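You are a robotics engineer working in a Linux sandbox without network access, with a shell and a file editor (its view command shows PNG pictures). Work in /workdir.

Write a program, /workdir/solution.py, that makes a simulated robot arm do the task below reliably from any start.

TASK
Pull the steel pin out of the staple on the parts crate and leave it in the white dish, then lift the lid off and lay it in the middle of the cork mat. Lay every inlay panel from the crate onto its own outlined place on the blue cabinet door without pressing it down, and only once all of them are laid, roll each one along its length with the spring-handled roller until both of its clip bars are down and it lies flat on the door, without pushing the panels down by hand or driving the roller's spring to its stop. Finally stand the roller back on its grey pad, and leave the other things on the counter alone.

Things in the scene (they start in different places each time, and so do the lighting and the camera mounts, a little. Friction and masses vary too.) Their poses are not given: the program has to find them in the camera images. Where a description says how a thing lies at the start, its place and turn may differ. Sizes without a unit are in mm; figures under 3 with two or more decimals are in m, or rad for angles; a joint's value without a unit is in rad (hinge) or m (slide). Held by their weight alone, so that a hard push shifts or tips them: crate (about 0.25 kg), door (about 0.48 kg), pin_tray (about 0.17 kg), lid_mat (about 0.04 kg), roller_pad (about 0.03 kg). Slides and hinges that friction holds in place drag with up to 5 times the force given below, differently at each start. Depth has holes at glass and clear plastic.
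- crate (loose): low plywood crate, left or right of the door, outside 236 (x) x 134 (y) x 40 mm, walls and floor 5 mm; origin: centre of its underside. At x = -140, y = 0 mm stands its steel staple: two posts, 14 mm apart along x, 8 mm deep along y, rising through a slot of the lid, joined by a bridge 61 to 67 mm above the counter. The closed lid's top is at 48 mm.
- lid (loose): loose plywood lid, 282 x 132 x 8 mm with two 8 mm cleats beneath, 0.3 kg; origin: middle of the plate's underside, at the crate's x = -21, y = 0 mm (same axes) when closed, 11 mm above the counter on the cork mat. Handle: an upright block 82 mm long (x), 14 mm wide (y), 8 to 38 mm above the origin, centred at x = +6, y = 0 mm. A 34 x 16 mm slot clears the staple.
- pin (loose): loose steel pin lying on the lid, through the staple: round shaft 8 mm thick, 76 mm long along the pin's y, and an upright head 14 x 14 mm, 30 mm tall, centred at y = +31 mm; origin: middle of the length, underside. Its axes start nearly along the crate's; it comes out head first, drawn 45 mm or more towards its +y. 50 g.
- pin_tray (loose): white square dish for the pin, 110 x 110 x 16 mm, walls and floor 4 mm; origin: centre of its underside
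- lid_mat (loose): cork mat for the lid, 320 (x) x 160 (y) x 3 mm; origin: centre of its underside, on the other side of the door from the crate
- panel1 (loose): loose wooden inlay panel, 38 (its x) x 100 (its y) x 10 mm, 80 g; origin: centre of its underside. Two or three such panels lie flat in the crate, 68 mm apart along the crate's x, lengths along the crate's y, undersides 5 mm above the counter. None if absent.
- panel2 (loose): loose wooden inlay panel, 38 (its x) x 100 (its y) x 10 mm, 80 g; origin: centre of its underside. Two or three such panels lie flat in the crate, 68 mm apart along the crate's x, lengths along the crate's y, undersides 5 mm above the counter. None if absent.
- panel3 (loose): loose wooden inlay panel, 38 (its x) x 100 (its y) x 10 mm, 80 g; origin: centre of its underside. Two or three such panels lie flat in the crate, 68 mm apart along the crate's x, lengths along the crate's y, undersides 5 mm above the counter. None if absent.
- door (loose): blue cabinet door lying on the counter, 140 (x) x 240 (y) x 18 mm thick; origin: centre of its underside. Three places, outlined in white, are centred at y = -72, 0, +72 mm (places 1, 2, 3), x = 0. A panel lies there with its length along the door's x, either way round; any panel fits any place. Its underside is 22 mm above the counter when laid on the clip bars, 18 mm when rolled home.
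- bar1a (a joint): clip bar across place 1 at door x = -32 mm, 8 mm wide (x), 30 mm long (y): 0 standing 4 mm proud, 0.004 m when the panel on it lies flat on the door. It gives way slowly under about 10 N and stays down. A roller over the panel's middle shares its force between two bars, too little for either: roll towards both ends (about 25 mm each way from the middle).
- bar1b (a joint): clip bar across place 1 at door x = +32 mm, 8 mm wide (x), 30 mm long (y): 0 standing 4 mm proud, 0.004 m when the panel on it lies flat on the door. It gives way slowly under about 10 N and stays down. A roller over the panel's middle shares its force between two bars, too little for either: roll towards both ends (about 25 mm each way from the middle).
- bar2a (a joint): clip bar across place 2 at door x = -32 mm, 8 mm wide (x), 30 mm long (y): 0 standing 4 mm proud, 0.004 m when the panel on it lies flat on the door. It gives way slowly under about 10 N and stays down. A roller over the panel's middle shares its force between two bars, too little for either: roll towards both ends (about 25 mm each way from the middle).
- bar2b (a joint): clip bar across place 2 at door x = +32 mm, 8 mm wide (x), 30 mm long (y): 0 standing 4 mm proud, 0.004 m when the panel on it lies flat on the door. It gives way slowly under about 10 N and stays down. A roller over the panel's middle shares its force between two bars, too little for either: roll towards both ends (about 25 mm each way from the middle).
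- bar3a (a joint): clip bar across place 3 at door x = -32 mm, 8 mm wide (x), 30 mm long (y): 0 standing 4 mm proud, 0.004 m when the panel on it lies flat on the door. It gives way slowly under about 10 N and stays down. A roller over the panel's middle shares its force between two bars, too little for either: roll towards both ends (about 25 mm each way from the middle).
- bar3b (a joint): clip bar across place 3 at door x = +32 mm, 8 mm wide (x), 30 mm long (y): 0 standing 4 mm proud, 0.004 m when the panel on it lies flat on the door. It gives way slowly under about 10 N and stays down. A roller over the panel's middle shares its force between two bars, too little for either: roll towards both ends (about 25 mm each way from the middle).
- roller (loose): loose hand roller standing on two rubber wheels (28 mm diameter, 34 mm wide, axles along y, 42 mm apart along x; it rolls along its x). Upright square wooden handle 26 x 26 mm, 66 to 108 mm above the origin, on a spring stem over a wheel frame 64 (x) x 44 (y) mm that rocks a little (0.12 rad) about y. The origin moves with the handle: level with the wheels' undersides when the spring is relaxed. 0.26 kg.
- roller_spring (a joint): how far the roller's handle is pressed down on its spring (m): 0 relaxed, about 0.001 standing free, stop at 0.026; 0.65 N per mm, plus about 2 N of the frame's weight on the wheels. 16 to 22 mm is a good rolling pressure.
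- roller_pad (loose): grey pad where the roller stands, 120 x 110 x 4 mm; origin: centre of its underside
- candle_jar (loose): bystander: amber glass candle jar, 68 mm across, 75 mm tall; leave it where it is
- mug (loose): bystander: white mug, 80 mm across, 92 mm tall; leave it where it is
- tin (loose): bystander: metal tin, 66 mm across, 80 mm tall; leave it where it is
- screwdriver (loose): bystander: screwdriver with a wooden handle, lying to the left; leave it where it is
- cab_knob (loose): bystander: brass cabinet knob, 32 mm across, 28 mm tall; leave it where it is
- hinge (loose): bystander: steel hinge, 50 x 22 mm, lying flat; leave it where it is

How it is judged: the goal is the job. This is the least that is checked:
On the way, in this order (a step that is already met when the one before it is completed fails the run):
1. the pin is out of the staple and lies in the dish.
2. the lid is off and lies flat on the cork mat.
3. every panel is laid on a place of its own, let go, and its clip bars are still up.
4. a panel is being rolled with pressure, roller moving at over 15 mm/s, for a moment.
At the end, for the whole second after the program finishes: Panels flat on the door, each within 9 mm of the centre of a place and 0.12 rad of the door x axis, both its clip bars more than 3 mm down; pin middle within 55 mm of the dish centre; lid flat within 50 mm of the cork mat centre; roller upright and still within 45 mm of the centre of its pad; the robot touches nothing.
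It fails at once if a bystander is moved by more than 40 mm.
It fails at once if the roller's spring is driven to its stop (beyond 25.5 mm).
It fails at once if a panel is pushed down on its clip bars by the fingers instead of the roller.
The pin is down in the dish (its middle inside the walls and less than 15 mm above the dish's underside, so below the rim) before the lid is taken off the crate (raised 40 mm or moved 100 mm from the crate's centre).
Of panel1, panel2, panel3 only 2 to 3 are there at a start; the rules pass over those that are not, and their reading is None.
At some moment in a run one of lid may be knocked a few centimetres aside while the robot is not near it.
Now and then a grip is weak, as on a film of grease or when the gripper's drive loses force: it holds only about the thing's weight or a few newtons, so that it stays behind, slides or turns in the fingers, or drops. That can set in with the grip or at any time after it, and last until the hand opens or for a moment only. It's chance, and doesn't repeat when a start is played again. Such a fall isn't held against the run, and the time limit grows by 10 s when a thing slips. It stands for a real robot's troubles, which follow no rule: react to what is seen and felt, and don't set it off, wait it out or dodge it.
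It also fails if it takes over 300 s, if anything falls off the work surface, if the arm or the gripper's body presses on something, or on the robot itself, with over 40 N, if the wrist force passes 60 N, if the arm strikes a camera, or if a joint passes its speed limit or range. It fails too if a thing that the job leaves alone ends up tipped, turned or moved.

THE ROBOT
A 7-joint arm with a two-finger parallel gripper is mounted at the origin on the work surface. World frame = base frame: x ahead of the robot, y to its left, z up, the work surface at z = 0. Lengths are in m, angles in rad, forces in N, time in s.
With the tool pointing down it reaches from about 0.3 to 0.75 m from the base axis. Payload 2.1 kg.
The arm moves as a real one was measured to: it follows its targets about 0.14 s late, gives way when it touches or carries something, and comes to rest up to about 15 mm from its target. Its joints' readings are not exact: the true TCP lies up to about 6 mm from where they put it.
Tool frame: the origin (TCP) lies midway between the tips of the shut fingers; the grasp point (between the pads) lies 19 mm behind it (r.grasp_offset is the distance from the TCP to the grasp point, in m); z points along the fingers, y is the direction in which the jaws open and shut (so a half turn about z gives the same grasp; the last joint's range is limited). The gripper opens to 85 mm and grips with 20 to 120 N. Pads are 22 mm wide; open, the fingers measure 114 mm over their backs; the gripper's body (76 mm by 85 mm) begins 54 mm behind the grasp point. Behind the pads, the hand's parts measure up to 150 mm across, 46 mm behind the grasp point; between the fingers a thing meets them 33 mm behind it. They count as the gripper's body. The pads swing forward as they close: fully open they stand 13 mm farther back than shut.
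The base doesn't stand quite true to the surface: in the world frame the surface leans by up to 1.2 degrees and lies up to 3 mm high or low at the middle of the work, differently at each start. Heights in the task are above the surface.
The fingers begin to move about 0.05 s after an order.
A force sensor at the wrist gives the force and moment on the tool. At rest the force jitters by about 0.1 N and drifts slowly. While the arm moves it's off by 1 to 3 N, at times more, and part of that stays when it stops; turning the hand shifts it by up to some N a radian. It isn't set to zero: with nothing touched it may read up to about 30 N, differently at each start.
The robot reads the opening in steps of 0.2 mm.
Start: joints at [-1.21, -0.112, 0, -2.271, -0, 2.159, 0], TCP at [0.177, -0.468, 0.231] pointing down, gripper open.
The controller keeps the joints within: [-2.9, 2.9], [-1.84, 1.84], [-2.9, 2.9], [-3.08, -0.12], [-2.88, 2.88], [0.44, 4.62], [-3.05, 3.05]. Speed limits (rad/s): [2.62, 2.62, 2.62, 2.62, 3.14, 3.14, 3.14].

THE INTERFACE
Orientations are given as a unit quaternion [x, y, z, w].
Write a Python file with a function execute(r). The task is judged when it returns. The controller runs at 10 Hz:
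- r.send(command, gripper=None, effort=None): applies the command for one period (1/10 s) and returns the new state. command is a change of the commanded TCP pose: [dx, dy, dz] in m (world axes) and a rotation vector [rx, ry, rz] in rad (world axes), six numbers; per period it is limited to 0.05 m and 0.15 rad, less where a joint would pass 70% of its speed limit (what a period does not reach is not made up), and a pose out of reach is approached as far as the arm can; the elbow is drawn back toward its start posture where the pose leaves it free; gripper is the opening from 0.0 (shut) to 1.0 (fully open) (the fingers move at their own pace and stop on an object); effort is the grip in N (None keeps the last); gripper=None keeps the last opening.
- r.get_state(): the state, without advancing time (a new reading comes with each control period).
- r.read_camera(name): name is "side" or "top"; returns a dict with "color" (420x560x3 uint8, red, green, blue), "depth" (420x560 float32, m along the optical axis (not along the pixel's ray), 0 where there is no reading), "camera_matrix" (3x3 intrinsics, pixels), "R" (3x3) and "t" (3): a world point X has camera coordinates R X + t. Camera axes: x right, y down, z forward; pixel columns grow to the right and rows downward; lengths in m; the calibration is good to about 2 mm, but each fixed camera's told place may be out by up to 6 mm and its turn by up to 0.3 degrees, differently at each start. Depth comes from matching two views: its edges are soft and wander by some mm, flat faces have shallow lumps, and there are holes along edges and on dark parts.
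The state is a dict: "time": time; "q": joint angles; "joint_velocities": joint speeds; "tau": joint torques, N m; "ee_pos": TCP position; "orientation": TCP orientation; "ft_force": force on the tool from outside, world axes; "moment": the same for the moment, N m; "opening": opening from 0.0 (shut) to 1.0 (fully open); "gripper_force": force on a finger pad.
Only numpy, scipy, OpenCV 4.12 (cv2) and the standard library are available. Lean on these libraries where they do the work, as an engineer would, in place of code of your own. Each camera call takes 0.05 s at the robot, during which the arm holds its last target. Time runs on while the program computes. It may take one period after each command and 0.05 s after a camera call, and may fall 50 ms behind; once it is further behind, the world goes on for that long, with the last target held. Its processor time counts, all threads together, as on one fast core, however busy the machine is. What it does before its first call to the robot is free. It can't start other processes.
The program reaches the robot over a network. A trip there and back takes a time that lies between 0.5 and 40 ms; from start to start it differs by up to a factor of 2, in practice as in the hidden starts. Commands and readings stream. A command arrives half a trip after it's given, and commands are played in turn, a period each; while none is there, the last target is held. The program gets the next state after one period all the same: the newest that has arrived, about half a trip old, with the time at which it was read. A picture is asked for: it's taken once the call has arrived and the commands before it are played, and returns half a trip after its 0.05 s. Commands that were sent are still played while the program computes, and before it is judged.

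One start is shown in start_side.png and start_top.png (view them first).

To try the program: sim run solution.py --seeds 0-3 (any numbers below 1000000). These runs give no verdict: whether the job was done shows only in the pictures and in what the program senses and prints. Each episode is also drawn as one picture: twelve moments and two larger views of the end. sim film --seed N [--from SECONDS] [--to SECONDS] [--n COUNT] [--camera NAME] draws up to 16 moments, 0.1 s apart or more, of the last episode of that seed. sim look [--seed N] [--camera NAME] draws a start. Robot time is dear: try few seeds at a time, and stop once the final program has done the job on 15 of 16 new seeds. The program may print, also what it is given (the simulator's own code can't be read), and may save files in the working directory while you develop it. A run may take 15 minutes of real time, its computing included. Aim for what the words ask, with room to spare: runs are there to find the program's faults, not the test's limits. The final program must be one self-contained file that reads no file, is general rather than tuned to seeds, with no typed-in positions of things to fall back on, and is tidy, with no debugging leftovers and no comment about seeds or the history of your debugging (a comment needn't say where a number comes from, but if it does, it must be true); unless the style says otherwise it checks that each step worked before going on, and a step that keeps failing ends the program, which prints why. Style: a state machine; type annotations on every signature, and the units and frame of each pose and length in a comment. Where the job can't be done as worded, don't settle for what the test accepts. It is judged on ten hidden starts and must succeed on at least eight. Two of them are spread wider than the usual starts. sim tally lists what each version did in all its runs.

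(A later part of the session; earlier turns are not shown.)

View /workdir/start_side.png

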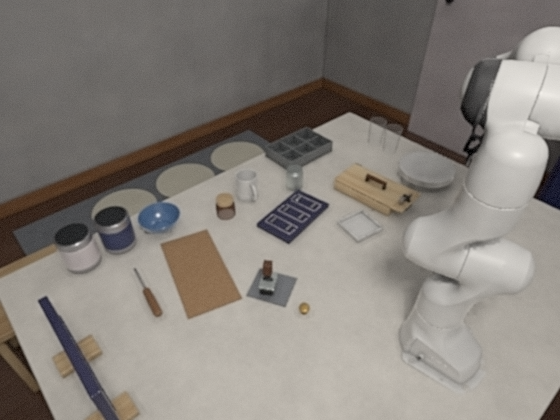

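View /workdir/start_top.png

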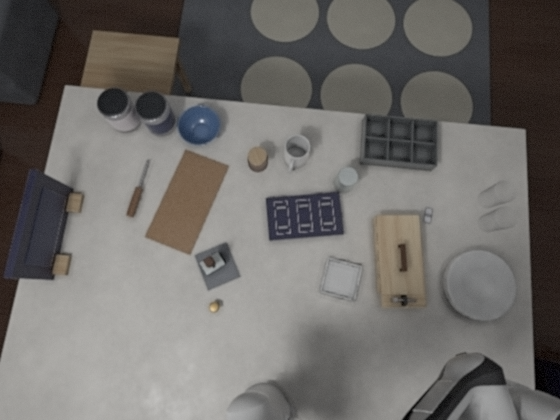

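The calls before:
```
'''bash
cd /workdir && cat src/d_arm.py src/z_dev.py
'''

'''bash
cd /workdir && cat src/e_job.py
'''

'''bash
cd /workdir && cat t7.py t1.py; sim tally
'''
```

```text
# ---------------------------------------------------------------------------------- the arm

PERIOD = 0.1  # s
FULL_OPENING = 0.085  # m
# The arm's links as modified Denavit-Hartenberg rows: a (m), d (m), alpha (rad).
LINKS = ((0.0, 0.333, 0.0), (0.0, 0.0, -np.pi / 2), (0.0, 0.316, np.pi / 2), (0.0825, 0.0, np.pi / 2),
         (-0.0825, 0.384, -np.pi / 2), (0.0, 0.0, np.pi / 2), (0.088, 0.0, np.pi / 2))
# Model of how the arm gives way: springs in the joints and at the TCP, and dry friction.
JOINT_STIFFNESS = np.diag([40.0, 30.0, 50.0, 25.0, 35.0, 25.0, 10.0])  # N m/rad
TCP_STIFFNESS = np.diag([400.0, 400.0, 400.0, 15.0, 15.0, 15.0])  # N/m, N m/rad
JOINT_FRICTION = np.array([0.35, 1.0, 0.45, 0.85, 0.55, 0.26, 0.26])  # N m, the part that is compensated
DEAD_BAND = np.repeat([0.0005, 0.004], 3)  # m, rad: errors left alone
TRIM_GAIN = np.repeat([0.15, 0.08], 3)  # share of the error that is integrated each period
TRIM_LIMIT = np.repeat([0.02, 0.05], 3)  # m, rad

TRAVEL_HEIGHT = 0.15  # m, TCP above the counter: clear of the roller and the bystanders


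def link_frames(joints: Array) -> Array:
    """The frames (n, 4, 4) of the first n links in the base frame, for n joint angles (rad)."""
    frames = [np.eye(4)]
    for (a, d, alpha), angle in zip(LINKS, joints):
        c, s, ca, sa = np.cos(angle), np.sin(angle), np.cos(alpha), np.sin(alpha)
        frames.append(frames[-1] @ [[c, -s, 0, a], [s * ca, c * ca, -sa, -sa * d],
                                    [s * sa, c * sa, ca, ca * d], [0, 0, 0, 1]])
    return np.array(frames[1:])


def pad_setback(width: float) -> float:
    """How far (m) the fingertips stand behind the TCP when they are `width` m apart."""
    return 0.057 - float(np.sqrt(0.057 ** 2 - (width / 2 - 0.005) ** 2))


class Tool(NamedTuple):
    """A TCP pose in the base frame: position in m, and orientation."""

    position: Array
    rotation: Rotation

    def minus(self, other: Tool) -> Array:
        """The move from the other pose to this one: 3 lengths (m) and a rotation vector (rad)."""
        return np.r_[self.position - other.position, (self.rotation * other.rotation.inv()).as_rotvec()]

    def plus(self, move: Array) -> Tool:
        return Tool(self.position + move[:3], Rotation.from_rotvec(move[3:]) * self.rotation)


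class Arm:
    """Steers the downward-pointing hand to goals (x, y, z, yaw) in the counter frame (m, rad).

    Yaw is the direction of the tool's x axis; the jaws close at right angles to it.
    """

    def __init__(self, robot: Any) -> None:
        self.robot = robot
        self.state = robot.get_state()
        self.counter = Counter()
        self.commanded = self.tool
        self.wanted = [self.tool] * 3  # the last three references, oldest first
        self.goal = self.where
        self.trim = np.zeros(6)  # integrated tracking error: m, rad
        self.sliding = np.zeros(7)  # for each joint, -1..1: which way friction is being overcome
        self.calm = 0  # periods since the reference last moved fast
        self.on_wheels = False  # the hand is pressing the roller on a panel
        self.lean = 0.0  # rad: the hand's tilt about the line out from the base axis
        self.push = 0.0  # N, downward force that the hand is expected to exert
        self.jaws, self.effort = FULL_OPENING, 40.0  # m, N: as ordered

    @property
    def time(self) -> float:
        return float(self.state["time"])

    @property
    def tool(self) -> Tool:
        return Tool(np.array(self.state["ee_pos"]), Rotation.from_quat(self.state["orientation"]))

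    @property
    def where(self) -> Array:
        """The hand's measured (x, y, z, yaw) in the counter frame."""
        position, rotation = self.tool
        x, y, z = self.counter.from_base(position)
        axis, bearing = rotation.apply([1.0, 0.0, 0.0]), np.arctan2(y, x)
        return np.array([x, y, z, bearing + wrap(np.arctan2(axis[1], axis[0]) - bearing, 2 * np.pi)])

    @property
    def pose(self) -> Pose:
        return Pose(*self.where[[0, 1, 3]])

    @property
    def width(self) -> float:
        """The measured gap between the pads, m."""
        return float(self.state["opening"]) * FULL_OPENING

    @property
    def force(self) -> Array:
        """Wrist force (N, base frame), with the sensor's unknown offset in it."""
        return np.array(self.state["ft_force"])

    def step(self, goal: Array) -> None:
        """One control period toward the goal, making up for joint friction, sag and the push."""
        self.goal = np.array(goal, float)
        outward = np.r_[goal[:2], 0.0] / np.hypot(*goal[:2])
        downward = (self.counter.rotation * Rotation.from_rotvec(self.lean * outward)
                    * Rotation.from_euler("xz", [np.pi, goal[3]]))
        wanted, tool = Tool(self.counter.to_base(self.goal[:3]), downward), self.tool
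        advance = wanted.minus(self.wanted[-1])
        error = (self.wanted[0].minus(tool) + self.wanted[1].minus(tool)) / 2  # the arm follows this late
        if self.on_wheels:
            error *= [0, 0, 1, 0, 0, 0]  # any other correction would build up and then drag the panel
        error -= np.clip(error, -DEAD_BAND, DEAD_BAND)
        if np.linalg.norm(advance[:3]) > 0.008 or np.linalg.norm(advance[3:]) > 0.02:
            self.calm = 0
        self.calm += 1
        if self.calm < 4:
            error[:] = 0.0  # at speed, and just after, the error is mostly lag and overshoot
        self.wanted = self.wanted[1:] + [wanted]

        frames = link_frames(self.state["q"])
        axes = frames[:, :3, 2]
        jacobian = np.c_[np.cross(axes, tool.position - frames[:, :3, 3]), axes].T
        self.trim = np.clip(self.trim + TRIM_GAIN * error, -TRIM_LIMIT, TRIM_LIMIT)
        self.sliding = np.clip(self.sliding + np.linalg.pinv(jacobian) @ (advance + 0.7 * error) / 0.003, -1, 1)
        torque = JOINT_FRICTION * self.sliding - self.push * jacobian[2]
        lead = jacobian @ np.linalg.solve(jacobian.T @ TCP_STIFFNESS @ jacobian + JOINT_STIFFNESS, torque)
        command = wanted.plus(self.trim + 0.3 * error + lead)
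        self._send(command.minus(self.commanded))
        self.commanded = command

    def _send(self, change: Array) -> None:
        self.state = self.robot.send(change, gripper=self.jaws / FULL_OPENING, effort=self.effort)

    def rest(self, periods: int) -> Array:
        """Leave the command as it is; returns the mean wrist force (N, base frame) of the later periods."""
        forces = []
        for _ in range(periods):
            self._send(np.zeros(6))
            forces.append(self.force)
        return np.mean(forces[periods // 2:], axis=0)

    def settle(self, tolerance: float = 0.0012, periods: int = 15) -> None:
        """Hold the goal until the hand has stayed within `tolerance` m of it, or the periods are up."""
        steady = 0
        for _ in range(periods):
            self.step(self.goal)
            error = np.abs(self.where - self.goal)
            steady = steady + 1 if max(np.hypot(*error[:2]), error[2], error[3] / 10) < tolerance else 0
            if steady == 2:
                return

    def follow(self, path: Callable[[float], Array], seconds: float, watch: Callable[[], None] | None) -> None:
        """Run smoothly along path(0..1), calling `watch` after each period."""
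        count = int(seconds / PERIOD) + 1
        for u in np.arange(1, count + 1) / count:
            self.step(path(u * u * (3 - 2 * u)))
            if watch:
                watch()

    @staticmethod
    def duration(length: float, turn: float, speed: float) -> float:
        """Seconds for a smooth move of `length` m and `turn` rad that peaks at `speed` m/s."""
        return max(1.5 * length / speed, np.sqrt(6 * length / 0.65), 1.5 * abs(turn) / 1.2)

    def line(self, goal: Array, speed: float = 0.25, watch: Callable[[], None] | None = None) -> None:
        start, span = self.goal, goal - self.goal
        self.follow(lambda u: start + u * span, self.duration(np.linalg.norm(span[:3]), span[3], speed), watch)

    def to_height(self, z: float, speed: float = 0.25, watch: Callable[[], None] | None = None) -> None:
        self.line(np.r_[self.goal[:2], z, self.goal[3]], speed, watch)

    def lean_to(self, angle: float) -> None:
        start = self.lean

        def path(u: float) -> Array:
            self.lean = start + u * (angle - start)
            return self.goal
        self.follow(path, self.duration(0.0, angle - start, 1.0) * 1.3, None)

    def swing(self, pose: Pose, z: float, speed: float = 0.4, watch: Callable[[], None] | None = None) -> None:
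        """Go to the pose at height z along an arc around the base."""
        start = np.r_[np.hypot(*self.goal[:2]), np.arctan2(self.goal[1], self.goal[0]), self.goal[2:]]
        span = np.array([np.hypot(pose.x, pose.y), np.arctan2(pose.y, pose.x), z, pose.yaw]) - start

        def path(u: float) -> Array:
            radius, bearing, height, yaw = start + u * span
            return np.array([radius * np.cos(bearing), radius * np.sin(bearing), height, yaw])
        length = np.linalg.norm(span[:3] * [1.0, start[0] + span[0] / 2, 1.0])
        turn = max(abs(span[1]), abs(span[3]), abs(span[3] - span[1]) / 1.5)
        self.follow(path, self.duration(length, turn, speed), watch)

    def travel(self, pose: Pose, z: float = TRAVEL_HEIGHT) -> None:
        """With an empty hand: rise clear of everything and go above the pose."""
        if self.goal[2] < TRAVEL_HEIGHT - 0.001:
            self.to_height(TRAVEL_HEIGHT)
        self.swing(pose, z)

    def feel_down(self, z: float, speed: float, limit: float) -> bool:
        """Sink at `speed` m/s to height z, unless an upward force of `limit` N stops the hand: then True."""
        free = self.force[2]
        while self.goal[2] > z:
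            self.step(np.r_[self.goal[:2], max(z, self.goal[2] - speed * PERIOD), self.goal[3]])
            if self.force[2] - free > limit:
                self.goal[2] = self.where[2]
                self.wanted = [self.tool] * 3
                return True
            free += 0.2 * (self.force[2] - free) * (self.force[2] - free < limit / 3)
        return False

    def set_jaws(self, width: float, effort: float | None = None, speed: float = 0.08) -> None:
        """Move the fingers at `speed` m/s to `width` m apart, or until they stop on something."""
        self.effort = effort or self.effort
        self.jaws = self.width
        for _ in range(30):
            before = self.width
            self.jaws += np.clip(width - self.jaws, -speed * PERIOD, speed * PERIOD)
            self.rest(1)
            blocked = self.width - self.jaws > 0.006 and self.state["gripper_force"] > 5.0
            if abs(self.width - before) < 0.0005 and (blocked or self.jaws == width):
                break
        self.jaws = width


def facing(pose: Pose, period: float = np.pi) -> Pose:
    """The pose turned by a multiple of `period` rad so that the last joint is nearest mid-range."""
    bearing = np.arctan2(pose.y, pose.x)
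    return pose._replace(yaw=bearing + wrap(pose.yaw - bearing, period))


# ---------------------------------------------------------------------------------- hand-eye calibration

# Corners of the shut fingers' tapered ends as their blurred silhouette shows them: tool frame, m.
FINGERTIPS = np.array([[sx * x, sy * y, z] for sx in (-1, 1) for sy in (-1, 1)
                       for x, y, z in ((0.010, 0.004, 0.0025), (0.011, 0.012, -0.013), (0.011, 0.0125, -0.022))])


def plain_spot(view: View, near: Pose, z: float) -> Pose:
    """A spot at height z, close to the given one, that the camera sees against a bright background."""
    dimmest = cv2.erode(np.minimum(view.light, 0.8), np.ones((23, 23), np.uint8))
    spots = patch((0.20, 0.14), z, count=(21, 15))
    merit = view.read(dimmest, spots, near) - 0.7 * np.linalg.norm(spots[:, :2], axis=1)
    return near.shifted(*spots[merit.argmax(), :2])


def sight_fingertips(view: View, before: View, tcp: Array, rotation: Rotation) -> Array | None:
    """The pixel at which the TCP is seen, given its pose by the joints (m, counter frame)."""
    rays = tcp + rotation.apply(FINGERTIPS) - view.eye
    corners = view.eye[:2] + rays[:, :2] * ((tcp[2] - view.eye[2]) / rays[:, 2:]) - tcp[:2]
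    hull = cv2.convexHull(corners.astype(np.float32), returnPoints=False)[:, 0]
    rim, normals = [], []
    for a, b in zip(hull, np.roll(hull, -1)):
        if max(FINGERTIPS[[a, b], 2]) > FINGERTIPS[-1, 2]:  # the rearmost side lies within the hand
            side = corners[b] - corners[a]
            for u in np.arange(0.0005, np.linalg.norm(side), 0.001) / np.linalg.norm(side):
                rim.append([*(corners[a] + u * side), tcp[2]])
                normals.append(np.array([side[1], -side[0], 0.0]) / np.linalg.norm(side))
    clear = np.clip(view.light / np.maximum(before.light, 0.1), 0.45, 1.0)  # the floor evens out the pads' paler sides
    rim, normals = np.array(rim), np.array(normals)
    template = [mean_of(clear, rim + 0.0025 * normals), mean_of(clear, rim - 0.0025 * normals, -1.0)]
    guesses = patch((0.044, 0.044), 0.0, tuple(tcp[:2]), (29, 29))
    pose, contrast = view.refine(template, view.best(template, guesses)[0], 0.002, 0.0)
    return view.pixels(np.r_[pose.xy, tcp[2]]) if contrast > 0.15 else None


def camera_error(photo: Photo, positions: Array, pixels: Array) -> Array:
    """The camera's shift (m) and turn (rad) that put the positions (n, 3; m, base frame) on their pixels."""
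    def misfit(error: Array) -> Array:
        camera = photo.corrected(error)
        seen = (positions @ camera.rotation.T + camera.shift) @ camera.matrix.T
        return np.r_[(seen[:, :2] / seen[:, 2:] - pixels).ravel() / 0.3, error / np.repeat([0.005, 0.003], 3)]
    return least_squares(misfit, np.zeros(6), x_scale=0.003).x



import pickle
_exec=execute
SIDEWAYS=0
def execute(r):
    D={'ph':[],'log':[],'rel':[],'cal':[],'grip':[]}
    send=Arm._send
    def s2(a,c): send(a,c);D['log'].append((a.time,a.goal.copy(),a.where,a.force,a.width,a.state['gripper_force'],a.push,a.state['moment'],a.state['q']))
    Arm._send=s2
    ph=Job.photo
    def p2(j,n):
        p=ph(j,n);d=dict(p.__dict__);d['colour']=d['colour'].astype(np.float16);D['ph'].append((j.arm.time,n,d,j.arm.counter.__dict__,j.camera_error,j.arm.state['q'],j.arm.tool.position));D['job']=j;return p
    Job.photo=p2
    cp=Job.count_panels
    def c2(j):
        h=j.laying and j.laying.released;cp(j)
        out=[(np.round(j.place(i).local(p.pose.xy)*1e3,1).tolist(),round(wrap(p.pose.yaw-j.door.yaw),3),round(p.top*1e3,1)) for p in j.panels for i in range(3) if p.pose.distance(j.place(i))<.03]
        if h: s=min((p.pose for p in j.panels),key=h.distance);D.setdefault('gt',[]).append((len(D['ph'])-1,tuple(h)));print('      seen-hand',np.round(j.door.local(s.xy)*1e3-j.door.local(h.xy)*1e3,1),round(wrap(s.yaw-h.yaw),3),end='')
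        print('      panels',len(j.panels),str(out).replace('np.float64',''))
    Job.count_panels=c2
    sd=Job.set_down
    def sd2(j,z,*a): sd(j,z,*a);D['rel'].append((j.arm.time,j.arm.where));print(f'      set_down dz {1e3*(j.arm.where[2]-z):.1f}',end='')
    Job.set_down=sd2
    rt=Job.roll_to;st={}
    def rt2(j,h,o,d,w):
        a=j.arm;L=D['log'];n=len(L);free=[c.cell_contents for c in w.__closure__ if isinstance(c.cell_contents,float)][0]
        g=rt(j,h,o,d,w);x=np.array([h.local(l[2][:2])[1] for l in L[n:]]);F=[l[3][2]-free for l in L[n:]]
        if o: print(f"[{1e3*(x*np.sign(o)).max():.0f} sink {1e3*(st['s']-g):.1f} F {min(F):.1f}-{max(F):.1f} {len(x)/10}s]",end=' ')
        else: st['s']=g;print(f'\n      start {g*1e3:.1f} ({(a.goal[2]+ROLL_DEPTH)*1e3:.1f})',end=' ')
        return g
    Job.roll_to=rt2
    if SIDEWAYS:
        ca=Job.carry
        def ca2(j,t,rad,*a):
            if j.arm.width>.03 and 'side' not in st: st['side']=1;t=facing(j.door.shifted(0,.036,turn=np.pi/2))
            ca(j,t,rad,*a)
        Job.carry=ca2
    fl=find_lid
    def fl2(v):
        o=fl(v)
        if st.pop('lid',0): w=D['rel'][-1][1];print('      lid-hand',np.round(Pose(*w[[0,1,3]]).local(o[0].xy)*1e3,1),'y',round(w[1],2),end='')
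        return o
    globals()['find_lid']=fl2
    ml=Job.move_lid
    def ml2(j): o=ml(j);st['lid']=1;return o
    Job.move_lid=ml2
    ce=camera_error
    def ce2(p,X,px):
        e=ce(p,X,px);c=p.corrected(e);s=(X@c.rotation.T+c.shift)@c.matrix.T;print('cal',np.round(X[:,:2],2).tolist(),np.round(s[:,:2]/s[:,2:]-px,2).tolist());return e
    globals()['camera_error']=ce2
    try: _exec(r)
    finally:
        j=D.pop('job');print('cam',np.round(j.camera_error*1e3,1),'depth plane',np.round(j.view.plane@[.5,0,1]*1e3,1),'lid',round(j.lid.distance(j.mat)*1e3))
        f=find_roller(j.view)
        if f and D['rel']: w=D['rel'][-1][1];print('roller-hand',np.round((f[0].xy-w[:2])*1e3,1),'yaw',round(w[3],2),round(wrap(f[0].yaw+np.pi/2-w[3]),3))
        k=f"{D['ph'][0][2]['shift'][0]:.5f}";print('key',k);pickle.dump(D,open(f'/workdir/data/r_{k}.pkl','wb'))
```

```text
# ---------------------------------------------------------------------------------- the job

PARK_RADIUS, PARK_BEARING, PARK_HEIGHT = 0.31, 0.95, 0.17  # m, rad, m: out of the top camera's way
SHOW_RADIUS, SHOW_BEARINGS, SHOW_LEAN = 0.53, (-0.6, 0.05, 0.6), 0.72  # m, rad, rad: to show the fingertips
PIN_PULL = 0.065  # m along the pin's +y
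PANEL_JAWS = 0.052  # m: the fingers pass between a panel and its neighbours or the crate's wall
STAPLE_BERTH = 0.027  # m, sideways, for the hand's knuckles to pass the staple
ROLLER_HANG = GRIP_BOTTOM + 0.006  # m from the wheels' undersides up to the TCP that holds the roller
ROLLER_CARRY = DOOR_TOP + BAR_HEIGHT + PANEL_THICKNESS + 0.014 + ROLLER_HANG  # m, TCP height
ROLL_STROKE = 0.025  # m each way from a panel's middle
ROLL_DEPTH = 0.0205  # m of spring travel while the clip bars are still up
FRAME_WEIGHT = 2.0  # N on the roller's wheels with the spring relaxed
PUSH_RANGE = (9.5, 17.9)  # N on the roller: less is a slipping grip, more is close to the spring's stop
MOST_STROKES = 8
SNAG_FORCE = 15.0  # N: a carried thing has met something
TRIES = 5  # runs of a state without progress before the program gives up


class State(Enum):
    CALIBRATE = auto()
    INSPECT = auto()
    MOVE_PIN = auto()
    MOVE_LID = auto()
    LAY_PANEL = auto()
    ROLL = auto()
    STOW_ROLLER = auto()
    DONE = auto()


class Laying(NamedTuple):
    """Where a panel's middle was by the joints when it was taken and when it was let go; the yaws are the hand's."""

    taken: Pose
    released: Pose


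class Job:
    """The state machine. Each action leads to INSPECT, which checks by camera what is left to do."""

    def __init__(self, robot: Any) -> None:
        self.robot = robot
        self.arm = Arm(robot)
        self.camera_error = np.zeros(6)  # m, rad; base frame
        self.first_photo = self.photo(4)
        self.arm.counter = Counter().raised(View(self.first_photo, Counter()).plane)
        self.survey()
        self.pin_done = False
        self.shades: tuple[float, float] | None = None
        self.panel_count = 0
        self.panels: list[Panel] = []
        self.pressed: set[int] = set()  # places that the roller has been on
        self.rolled: set[int] = set()  # places whose clip bars are down
        self.roller_taken = False
        self.laying: Laying | None = None  # the one that has yet to be inspected
        self.door_aim = np.zeros(2)  # m, counter frame: added to hand positions at the door
        self.crate_aim = np.zeros(2)  # m, counter frame: added to hand positions in the crate
        self.held_width = 0.0  # m between the pads, 0 with an empty hand
        self.held_force = np.zeros(3)  # N, base frame: wrist force as the grip closed

    def run(self) -> None:
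        actions = {State.CALIBRATE: self.calibrate, State.INSPECT: self.inspect, State.MOVE_PIN: self.move_pin,
                   State.MOVE_LID: self.move_lid, State.LAY_PANEL: self.lay_panel, State.ROLL: self.roll,
                   State.STOW_ROLLER: self.stow_roller}
        state, trouble = State.CALIBRATE, ""
        tries: dict[tuple[State, int], int] = {}
        while state is not State.DONE:
            attempt = (state, len(self.laid()) + len(self.rolled))
            tries[attempt] = tries.get(attempt, 0) + 1
            if tries[attempt] > TRIES:
                print(f"Giving up: {state.name} keeps failing: {trouble or 'the result does not pass inspection'}.")
                return
            try:
                following = actions[state]()
                if state is State.INSPECT:
                    del tries[attempt]
                    print(f"{self.arm.time:5.1f} s  next: {following.name}")
                else:
                    trouble = ""
            except StepFailed as failure:
                trouble = str(failure)
                print(f"{self.arm.time:5.1f} s  {state.name} failed: {trouble}")
                self.back_off()
                following = State.CALIBRATE if state is State.CALIBRATE else State.INSPECT
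            state = following

    # ---- looking

    def photo(self, frames: int) -> Photo:
        return Photo.of([self.robot.read_camera("top") for _ in range(frames)])

    def survey(self) -> None:
        """Find everything in the picture of the untouched scene."""
        self.first = self.view = View(self.first_photo.corrected(self.camera_error), self.arm.counter)
        self.door, self.mat, self.dish = find_door(self.view), find_mat(self.view), find_dish(self.view)
        self.lid, self.lid_top = find_lid(self.view)
        self.crate = self.lid.shifted(-LID_X_ON_CRATE)
        self.pad = find_pad(self.view, self.standing_roller()[0])

    def look(self) -> None:
        """Park the arm on the nearer side and take a new view."""
        bearing = np.copysign(PARK_BEARING, self.arm.goal[1])
        self.arm.travel(Pose(0.0, 0.0, bearing).shifted(PARK_RADIUS), PARK_HEIGHT)
        self.view = View(self.photo(3).corrected(self.camera_error), self.arm.counter)

    def standing_roller(self) -> tuple[Pose, float]:
        found = find_roller(self.view)
        if found is None:
            raise StepFailed("the roller is not standing upright")
        return found

    def place(self, index: int) -> Pose:
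        return self.door.shifted(dy=PLACES_Y[index])

    def laid(self) -> dict[int, Panel]:
        """The panels that lie well on a place, by the place's index."""
        shift, turn = (0.007, 0.09) if self.roller_taken else (0.0045, 0.06)
        return {index: panel for index in range(len(PLACES_Y)) for panel in self.panels
                if panel.pose.distance(self.place(index)) < shift and abs(wrap(panel.pose.yaw - self.door.yaw)) < turn
                and panel.top < DOOR_TOP + BAR_HEIGHT + PANEL_THICKNESS + 0.006}

    def pin_is_in_dish(self) -> bool:
        found = find_loose_pin(self.view, self.first, within(self.view, self.dish, DISH_SIZE, DISH_FLOOR))
        if found is None:
            return False
        ends = np.array([found[0].shifted(dy=sign * PIN_SIZE[1] / 2).xy for sign in (-1, 1)])
        return bool(np.abs(self.dish.local(ends)).max() < DISH_SIZE[0] / 2)

    def count_panels(self) -> None:
        """Find the door and all the panels afresh, and learn from where the last one came to lie."""
        view = self.view
        self.door = track_door(view, self.door)
        self.crate = track_crate(view, self.crate)
        self.shades = self.shades or wood_shades(view, self.crate)
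        lid = within(view, self.lid, (LID_SIZE[0] + 0.01, LID_SIZE[1] + 0.01), self.lid_top)
        self.panels = find_panels(view, self.first, self.crate, self.shades, lid)
        self.panel_count = max(self.panel_count, len(self.panels))
        if len(self.panels) < max(self.panel_count, 2):
            raise StepFailed(f"only {len(self.panels)} panels are to be seen")
        if self.laying:
            self.correct_aim(self.laying)
            self.laying = None

    def correct_aim(self, laying: Laying) -> None:
        """The jaws centre a panel across its width, so a miss that way is the hand's own at the door.

        A miss along its length was brought from where it was picked up.
        """
        expected = Pose(*(laying.released.xy - self.door_aim), laying.released.yaw)
        seen = min((panel.pose for panel in self.panels), key=expected.distance)
        along, across = 0.7 * expected.local(seen.xy)
        if expected.distance(seen) < 0.012 and abs(wrap(seen.yaw - expected.yaw)) < 0.06:
            self.door_aim -= expected.shifted(dy=across).xy - expected.xy
            if lies_on(laying.taken, self.crate, CRATE_SIZE):
                self.crate_aim += laying.taken.shifted(along).xy - laying.taken.xy

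    # ---- handling

    def reach_down(self, grip: Pose, width: float, top: float, z: float, speed: float = 0.03) -> None:
        """Put the fingers, `width` m apart, around a thing whose top is at `top`, the TCP at height z."""
        arm = self.arm
        arm.jaws = width
        arm.travel(facing(grip))
        arm.to_height(top + 0.010)
        arm.settle(0.0015, 10)
        if arm.feel_down(z, speed, 3.5):
            if arm.goal[2] > z + 0.003:
                raise StepFailed(f"the fingers met something {1000 * (arm.goal[2] - z):.0f} mm early")
            arm.goal[2] += pad_setback(width) + 0.001
        arm.settle(0.0012, 8)

    def take_hold(self, least: float, most: float, effort: float) -> None:
        """Close the jaws with `effort` N on a thing between `least` and `most` m thick."""
        self.arm.set_jaws(0.0, effort)
        if not least < self.arm.width < most:
            raise StepFailed(f"the jaws closed to {1000 * self.arm.width:.0f} mm")
        self.held_width, self.held_force = self.arm.width, self.arm.rest(1)

    def check_hold(self) -> None:
        if self.arm.width < self.held_width - 0.004:
            self.held_width = 0.0
            raise StepFailed("it slipped out of the fingers")

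    def check_carry(self) -> None:
        self.check_hold()
        if np.linalg.norm(self.arm.force - self.held_force) > SNAG_FORCE:
            self.arm.goal = self.arm.where
            raise StepFailed("it caught on something")

    def carry(self, target: Pose, radius: float, hang: float, clear: float = 0.0) -> None:
        """Carry a load reaching `radius` m around and `hang` m below the TCP to above the target.

        It is kept low, so that a drop does little harm, but its underside goes no lower than `clear` m.
        """
        arm = self.arm
        z = max(highest_along(self.view, arm.pose, target, radius) + 0.018, clear) + hang
        z = max(z, arm.goal[2])
        arm.to_height(z, 0.15, self.check_carry)
        arm.line(np.array([target.x, target.y, z, target.yaw]), 0.3, self.check_hold)

    def set_down(self, z: float, width: float, speed: float, limit: float) -> None:
        """Lower the load until it touches, expected with the TCP at z, and open the jaws to `width` m."""
        arm = self.arm
        arm.to_height(min(z + 0.022, arm.goal[2]), 0.2, self.check_hold)
        arm.rest(2)
        touched = arm.feel_down(z + 0.005, 0.03, 3.0)
        if not touched:
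            arm.settle(0.0012, 10)
            arm.feel_down(z - 0.008, speed, limit)
        self.check_hold()
        arm.step(arm.goal)
        self.let_go(width)

    def let_go(self, width: float) -> None:
        """Open the jaws to `width` m, or to a little less than there is room for."""
        self.arm.set_jaws(width, 20.0)
        if self.arm.width < width - 0.002:
            self.arm.set_jaws(max(self.arm.width - 0.003, 0.0))
        self.held_width = 0.0

    def back_off(self) -> None:
        """After a failure: put down what is still in the hand, and leave the fingers loose."""
        arm = self.arm
        self.lift_off()
        arm.settle(0.002, 6)
        if self.held_width:
            arm.feel_down(0.0, 0.02, 3.0)
            self.let_go(arm.width + 0.014)
        elif arm.jaws == 0.0:
            self.let_go(min(arm.width + 0.014, FULL_OPENING))

    def work_spring(self, z: float, seconds: float) -> None:
        """Move the hand to height z, the expected push following the roller's spring."""
        arm = self.arm
        start, push = arm.goal, arm.push

        def path(u: float) -> Array:
            arm.push = max(push - SPRING_RATE * u * (z - start[2]), 0.0)
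            return np.r_[start[:2], start[2] + u * (z - start[2]), start[3]]
        arm.follow(path, seconds, None)

    def lift_off(self) -> None:
        """If the roller is on a panel, raise it smartly: while it's lightly loaded it can drag the panel."""
        arm = self.arm
        if arm.on_wheels:
            arm.goal[:2] = arm.where[:2]
            self.work_spring(max(ROLLER_CARRY, arm.goal[2] + 0.03), 0.6)
            arm.push, arm.on_wheels = 0.0, False

    # ---- states

    def calibrate(self) -> State:
        """Show the camera the fingertips at three bearings, and feel the height of the lid and the door."""
        arm = self.arm
        arm.jaws = 0.0
        shows = [plain_spot(self.first, Pose(0.0, 0.0, bearing).shifted(SHOW_RADIUS), TRAVEL_HEIGHT)
                 for bearing in SHOW_BEARINGS]
        surfaces = [(self.lid.shifted(0.085), LID_CLOSED_TOP), (self.door.shifted(-0.03, PLACES_Y[2] / 2), DOOR_TOP)]
        sightings, touches = [], []
        for show in shows:
            sightings += self.show_fingertips(show)
            touches += [self.touch(spot, top) for spot, top in surfaces if min(shows, key=spot.distance) is show]
        if len(sightings) < 2:
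            raise StepFailed("the fingertips are not to be seen")
        error = camera_error(self.first_photo, *map(np.array, zip(*sightings)))
        seen = Counter().raised(View(self.first_photo.corrected(error), Counter()).plane)
        felt = seen.from_base(np.array(touches))
        self.camera_error, arm.counter = error, seen.raised(np.r_[0.0, np.polyfit(felt[:, 1], felt[:, 2], 1)])
        self.survey()
        return State.INSPECT

    def show_fingertips(self, spot: Pose) -> list[tuple[Array, Array]]:
        """Lean the hand out from under the arm; gives [(TCP in m in the base frame, its pixel)] if it's seen."""
        arm = self.arm
        lean = SHOW_LEAN if spot.y < -0.2 else -SHOW_LEAN
        arm.travel(spot._replace(yaw=np.arctan2(spot.y, spot.x) + np.copysign(np.pi / 2, lean)))
        arm.lean_to(lean)
        arm.rest(4)
        view = View(self.photo(2), arm.counter)
        position, rotation = arm.tool
        pixel = sight_fingertips(view, self.first, arm.counter.from_base(position), arm.counter.rotation.inv() * rotation)
        arm.lean_to(0.0)
        return [] if pixel is None else [(position, pixel)]

    def touch(self, spot: Pose, top: float) -> Array:
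        """Feel a surface `top` m high with shut fingers; gives the counter's point under it (m, base frame)."""
        arm = self.arm
        arm.travel(spot._replace(yaw=arm.goal[3]))
        arm.to_height(top + 0.018)
        arm.rest(2)
        if not arm.feel_down(top - 0.018, 0.015, 3.0):
            raise StepFailed("the fingers did not meet the surface")
        return arm.tool.position - [0.0, 0.0, top]

    def inspect(self) -> State:
        """Look at the counter and go on with the first thing that is not as it should be."""
        self.look()
        self.lid, self.lid_top = find_lid(self.view)
        self.pin_done = self.pin_done or self.pin_is_in_dish()
        if not self.pin_done:
            return State.MOVE_PIN
        if self.lid.distance(self.mat) > 0.018 or self.lid_top > LID_MAT_TOP + 0.005:
            return State.MOVE_LID
        if self.standing_roller()[0].distance(self.pad) > (0.025 if self.roller_taken else 0.07):
            return State.STOW_ROLLER
        self.count_panels()
        laid = set(self.laid())
        if len(laid) < self.panel_count:
            return State.LAY_PANEL
        return State.ROLL if laid - self.rolled else State.DONE

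    def move_pin(self) -> State:
        """Draw the pin from the staple, or pick it up where it fell, and lay it in the dish."""
        arm = self.arm
        head = find_stapled_head(self.view, self.lid.shifted(SLOT_X))
        if head:
            pin, hang = head.shifted(dy=-PIN_HEAD_Y), 0.012
            self.reach_down(head.shifted(turn=np.pi / 2), 0.042, LID_CLOSED_TOP + PIN_HEIGHT, LID_CLOSED_TOP + hang)
            self.take_hold(0.009, 0.019, 60.0)
            grip = pin.local(arm.pose.xy)[1]
            arm.to_height(arm.goal[2] + 0.002)
            arm.line(np.r_[head.shifted(dy=PIN_PULL).xy, arm.goal[2:]], 0.08, self.check_carry)
        else:
            found = find_loose_pin(self.view, self.first, in_reach(self.view.points[..., :2]))
            if found is None:
                raise StepFailed("the pin is not to be seen")
            (pin, base), hang, grip = found, 0.001, 0.0
            self.reach_down(pin.shifted(turn=np.pi / 2), 0.034, base + 0.015, base - 0.004, 0.015)
            self.take_hold(0.004, 0.019, 60.0)
        turn = wrap(self.dish.yaw + np.pi / 4 - pin.yaw, np.pi / 2)  # onto the nearer diagonal
        target = Pose(self.dish.x, self.dish.y, pin.yaw + turn).shifted(dy=grip)._replace(yaw=arm.goal[3] + turn)
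        self.carry(target, 0.08, hang, 0.06)
        self.set_down(DISH_FLOOR + hang, 0.028, 0.012, 2.5)
        return State.INSPECT

    def move_lid(self) -> State:
        """Lift the lid by its handle and lay it in the middle of the mat."""
        arm, hang = self.arm, 0.006 + LID_MAT_TOP - MAT_TOP
        self.reach_down(self.lid, 0.05, self.lid_top + HANDLE_HEIGHT, self.lid_top + 0.006)
        self.take_hold(0.009, 0.019, 100.0)
        target = self.mat._replace(yaw=arm.goal[3] + wrap(self.mat.yaw - arm.goal[3]))
        if self.lid.distance(self.mat) < 0.1 and self.lid_top < LID_MAT_TOP + 0.008:
            arm.to_height(arm.goal[2] + 0.022, 0.15, self.check_carry)
            arm.line(np.array([target.x, target.y, arm.goal[2], target.yaw]), 0.2, self.check_hold)
        else:
            self.carry(target, 0.16, hang)
        self.set_down(MAT_TOP + hang, 0.04, 0.012, 4.0)
        return State.INSPECT

    def lay_panel(self) -> State:
        """Take one panel that isn't on a place yet and lay it on a free one, without pressing."""
        arm, laid = self.arm, self.laid()
        loose = [panel for panel in self.panels if panel not in laid.values()]
        panel = min(loose, key=lambda panel: (panel.pose.distance(self.door) > 0.15, -panel.top // 0.008,
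                                              panel.pose.distance(self.crate)))
        free = [index for index in range(len(PLACES_Y)) if index not in laid]
        on_door, in_crate = lies_on(panel.pose, self.door, DOOR_SIZE), lies_on(panel.pose, self.crate, CRATE_SIZE)
        index = (min if on_door else max)(free, key=lambda index: panel.pose.distance(self.place(index)))

        underside = DOOR_TOP + BAR_HEIGHT if on_door else CRATE_FLOOR if in_crate else 0.0
        if abs(panel.top - PANEL_THICKNESS - underside) > 0.006:
            underside = panel.top - PANEL_THICKNESS
        hang = 0.002 - pad_setback(PANEL_SIZE[1])
        middle = Pose(*(panel.pose.xy + self.door_aim * on_door + self.crate_aim * in_crate), panel.pose.yaw)
        grip = middle
        along, across = middle.local(self.crate.shifted(LID_X_ON_CRATE + SLOT_X).xy)
        if abs(across) < 0.10 and abs(along) < STAPLE_BERTH:
            grip = middle.shifted(along - np.copysign(STAPLE_BERTH, along))
        self.reach_down(grip, PANEL_JAWS, max(panel.top, CRATE_TOP * in_crate), underside + hang,
                        0.012 if on_door else 0.025)
        self.take_hold(0.033, 0.042, 80.0)
        offset = arm.pose.local(middle.xy)[0]
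        taken = arm.pose.shifted(offset)
        self.carry(facing(self.at_door(self.place(index))).shifted(-offset), 0.08, hang)
        self.set_down(DOOR_TOP + BAR_HEIGHT + hang, PANEL_JAWS, 0.006, 1.2)
        self.laying = Laying(taken, arm.pose.shifted(offset))
        return State.INSPECT

    def at_door(self, pose: Pose) -> Pose:
        """Where the hand must go to be at a pose that was seen on the door."""
        return Pose(*(pose.xy + self.door_aim), pose.yaw)

    def roll(self) -> State:
        """Take the roller, roll the panels that aren't home yet, and stand it back on its pad."""
        arm, laid = self.arm, self.laid()
        self.take_roller()
        try:
            for index in sorted(set(laid) - self.rolled):
                panel = self.at_door(laid[index].pose)
                hand = panel._replace(yaw=arm.goal[3] + wrap(panel.yaw + np.pi / 2 - arm.goal[3]))
                self.carry_roller(hand)
                fresh = index not in self.pressed
                self.pressed.add(index)
                self.roll_panel(hand, fresh)
                self.rolled.add(index)
        finally:
            if self.held_width:
                self.put_roller_back()
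        return State.INSPECT

    def stow_roller(self) -> State:
        self.take_roller()
        self.put_roller_back()
        return State.INSPECT

    def take_roller(self) -> None:
        """Grip the handle with the jaws along the rolling direction, which centres it that way."""
        roller, base = self.standing_roller()
        self.roller_taken = True
        self.reach_down(roller.shifted(turn=np.pi / 2), 0.056, base + GRIP_TOP, base + ROLLER_HANG)
        self.take_hold(0.021, 0.030, 100.0)

    def carry_roller(self, hand: Pose) -> None:
        """Take the pressure off and bring the hand to the pose, the wheels just clear of the panels."""
        self.lift_off()
        self.arm.to_height(ROLLER_CARRY, 0.15, self.check_carry)
        self.arm.line(np.array([hand.x, hand.y, ROLLER_CARRY, hand.yaw]), 0.25, self.check_hold)

    def put_roller_back(self) -> None:
        self.carry_roller(self.pad._replace(yaw=self.arm.goal[3]))
        self.set_down(PAD_TOP + ROLLER_HANG, 0.056, 0.012, 2.0)

    def roll_panel(self, hand: Pose, fresh: bool) -> None:
        """Roll the panel under the hand, whose local y is the panel's length, from end to end until it's home.

        The spring tells how high the panel is: it must sink by the bars' height if it is `fresh`, that is
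        not rolled before, and in any case all but stop sinking.
        """
        arm = self.arm
        arm.settle(0.0012, 12)
        free = arm.rest(3)[2]
        arm.on_wheels = True
        if not arm.feel_down(arm.goal[2] - 0.045, 0.03, 4.5):
            self.check_hold()
            raise StepFailed("the roller met no panel")

        def check_pressure() -> float:
            """The TCP height (m) at which the spring would be just relaxed."""
            self.check_hold()
            push = arm.force[2] - free
            if not PUSH_RANGE[0] < push < PUSH_RANGE[1]:
                raise StepFailed(f"the roller pushes with {push:.0f} N")
            return arm.where[2] + (push - FRAME_WEIGHT) / SPRING_RATE

        arm.push = arm.rest(4)[2] - free
        self.work_spring(arm.where[2] + (arm.push - FRAME_WEIGHT) / SPRING_RATE - ROLL_DEPTH, 0.9)
        start = self.roll_to(hand, 0.0, 5, check_pressure)  # over the middle neither bar gives way
        sinks: list[float] = []
        for stroke in range(MOST_STROKES):
            dwell = 14 if stroke < 2 else 8
            sinks.append(start - self.roll_to(hand, ROLL_STROKE * (-1) ** stroke, dwell, check_pressure))
            if stroke >= 3 and sinks[-1] - sinks[-3] < 0.0008 and min(sinks[-2:]) > (0.0033 if fresh else -0.002):
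                return
        raise StepFailed(f"the clip bars stay up: sunk {1000 * min(sinks[-2:]):.1f} mm")

    def roll_to(self, hand: Pose, offset: float, dwell: int, gauge: Callable[[], float]) -> float:
        """Roll to `offset` m along the local y of `hand`, stay `dwell` periods; gives the gauge's mean there.

        The stroke is steered by where the hand will coast to, because a wheel that overruns the
        panel's end shoots the panel off its place.
        """
        arm = self.arm
        aim, here = hand.local(arm.goal[:2])[1], hand.local(arm.pose.xy)[1]
        readings = []
        for _ in range(70):
            before, here = here, hand.local(arm.pose.xy)[1]
            left = offset - here - 3.5 * (here - before)
            aim += np.clip(0.3 * left, -0.0035, 0.0035) * (abs(left) > 0.001)
            if abs(aim - here) > 0.025:
                break
            arm.step(np.r_[hand.shifted(dy=aim).xy, arm.goal[2:]])
            reading = gauge()
            if abs(offset - here) < 0.003:
                readings.append(reading)
                if len(readings) == dwell:
                    return float(np.mean(readings[-4:]))
        raise StepFailed("the roller does not roll")


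def execute(r: Any) -> None:
    try:
        Job(r).run()
    except StepFailed as failure:
        print(f"Giving up before the first move: {failure}.")
```

```text
from t3 import *
import t1,glob
t1.require=lambda *a:None
V=[]
for i in range(8):
    d=pickle.load(open(f'data/s{i}.pkl','rb'));ph=Photo.of(d['top']);v=View(ph,Counter());V.append(View(ph,Counter().raised(v.plane)))
P=np.concatenate([patch((.008,.03),.021,(x,y),(4,10)) for x in(-.032,.032) for y in PLACES_Y]+[border((.105,.043),.018)[0]+[0,y,0] for y in PLACES_Y])
def edge(v,im,m,offs):
    pts,n=border(DOOR_SIZE,.018,16);f=np.sum(n[:,:2]*(m.local(v.eye[:2])-pts[:,:2]),1)>0;pts[f,2]=0
    return [mean_of(im,np.concatenate([pts-o*n for o in offs]),-1),mean_of(im,np.concatenate([pts+o*n for o in offs]))]
for name,f in dict(l=lambda v:v.light,c7=lambda v:np.minimum(v.light,.7),c55=lambda v:np.minimum(v.light,.55),log=lambda v:np.log(v.light+.02),w=lambda v:v.warmth*(3*v.light+.15)).items():
  for offs in([.0025],[.001,.003,.005],[.001,.003,.005,.007,.009]):
    E=[]
    for v in V:
        m=find_door(v);b=v.refine([mean_of(v.light,P)],m,.005,.02)[0];a=v.refine(edge(v,f(v),m,offs),m,.006,.03)[0];E.append([*b.local(a.xy),a.yaw-b.yaw])
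    print(name,len(offs),np.round(np.mean(E,0)*1e3,1),np.round(np.std(E,0)*1e3,1),np.round(np.abs(E).max(0)*1e3,1))
import pickle,time,sys
exec(''.join(open(f'src/{n}.py').read() for n in('a_head','b_vision','d_arm')))
_req=require
def require(s,l,n): print(f'{n}:{s:.2f}',end=' ')
def draw(im,v,pose,size,z,col=(0,255,0),S=3):
    P=np.array([[*pose.shifted(a*size[0]/2,b*size[1]/2).xy,z] for a,b in((1,1),(1,-1),(-1,-1),(-1,1))])
    cv2.polylines(im,[(((v.pixels(P)+.5)*S-.5)*16).round().astype(np.int32)],True,col,1,cv2.LINE_AA,4)
def big(ph,S=3): return cv2.resize(np.clip(ph.colour[...,::-1],0,255).astype(np.uint8),None,fx=S,fy=S,interpolation=cv2.INTER_CUBIC)
if __name__=='__main__':
  T=[]
  for i in range(8):
    d=pickle.load(open(f'data/s{i}.pkl','rb'));t=time.process_time()
    ph=Photo.of(d['top'][:4]);v=View(ph,Counter());c=Counter().raised(v.plane);t1=time.process_time();v=View(ph,c);t2=time.process_time()
    im=big(ph)
    door=find_door(v);mat=find_mat(v);dish=find_dish(v);rol,b=find_roller(v);pad=find_pad(v,rol);lid,top=find_lid(v)
    nom=lid.shifted(SLOT_X);head=find_pin_head(v,nom,.048)
    print(f'\n t {t2-t1:.3f} {time.process_time()-t2:.2f} top {top:.4f} head',np.round(nom.local(head.xy)*1e3,1),'frame',np.round(np.sort(v.read(v.height,patch((.05,.03),.042),rol))[[3,8,12]]*1e3),'door',np.median(v.read(v.height,patch((.12,.2),.018),door)).round(4),np.round([door,lid,rol,dish],2).tolist())
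    draw(im,v,door,DOOR_SIZE,.018);draw(im,v,mat,MAT_SIZE,.003);draw(im,v,dish,DISH_SIZE,.016);draw(im,v,pad,PAD_SIZE,.004);draw(im,v,rol,FRAME_SIZE,b+FRAME_TOP);draw(im,v,rol,(.026,.026),b+GRIP_TOP,(0,0,255))
    for y in PLACES_Y: draw(im,v,door.shifted(0,y),PANEL_SIZE,.018,(0,0,255))
    draw(im,v,lid,LID_SIZE,top);draw(im,v,lid.shifted(HANDLE_X),HANDLE_SIZE,top+.03);draw(im,v,nom,SLOT_SIZE,top);draw(im,v,head,(.014,.014),.078,(0,0,255))
    T.append(im[480:980,330:1380])
  cv2.imwrite('a.png',np.vstack([np.hstack(T[i:i+2]) for i in(0,2,4,6)]))
version 1, cap.py: 8 runs, on seeds 0-7; peak wrist force 0 N, highest fall 0 mm, largest shift of a thing to be left alone 0 mm
version 2, ex1.py: 1 runs, on seeds 0; peak wrist force 24 N, highest fall 0 mm, largest shift of a thing to be left alone 13 mm
version 3, arm.py: 1 runs, on seeds 1; peak wrist force 1 N, highest fall 0 mm, largest shift of a thing to be left alone 0 mm
version 4, ex3.py: 2 runs, on seeds 2-3; peak wrist force 1 N, highest fall 0 mm, largest shift of a thing to be left alone 0 mm
version 5, dev.py: 4 runs, on seeds 0-3; peak wrist force 7 N, highest fall 0 mm, largest shift of a thing to be left alone 8 mm
version 6, dev.py: 2 runs, on seeds 0-1; peak wrist force 14 N, highest fall 4 mm, largest shift of a thing to be left alone 8 mm
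version 7, dev.py: 2 runs, on seeds 0-1; peak wrist force 1 N, highest fall 0 mm, largest shift of a thing to be left alone 0 mm
version 8, dev.py: 4 runs, on seeds 1-4; peak wrist force 14 N, highest fall 0 mm, largest shift of a thing to be left alone 10 mm
version 9, dev.py: 4 runs, on seeds 4-7; peak wrist force 10 N, highest fall 0 mm, largest shift of a thing to be left alone 8 mm
version 10, dev.py: 4 runs, on seeds 4-7; peak wrist force 14 N, highest fall 0 mm, largest shift of a thing to be left alone 10 mm
version 11, dev.py: 4 runs, on seeds 5,7-9; peak wrist force 14 N, highest fall 0 mm, largest shift of a thing to be left alone 11 mm
The program as it stands hasn't run.
```

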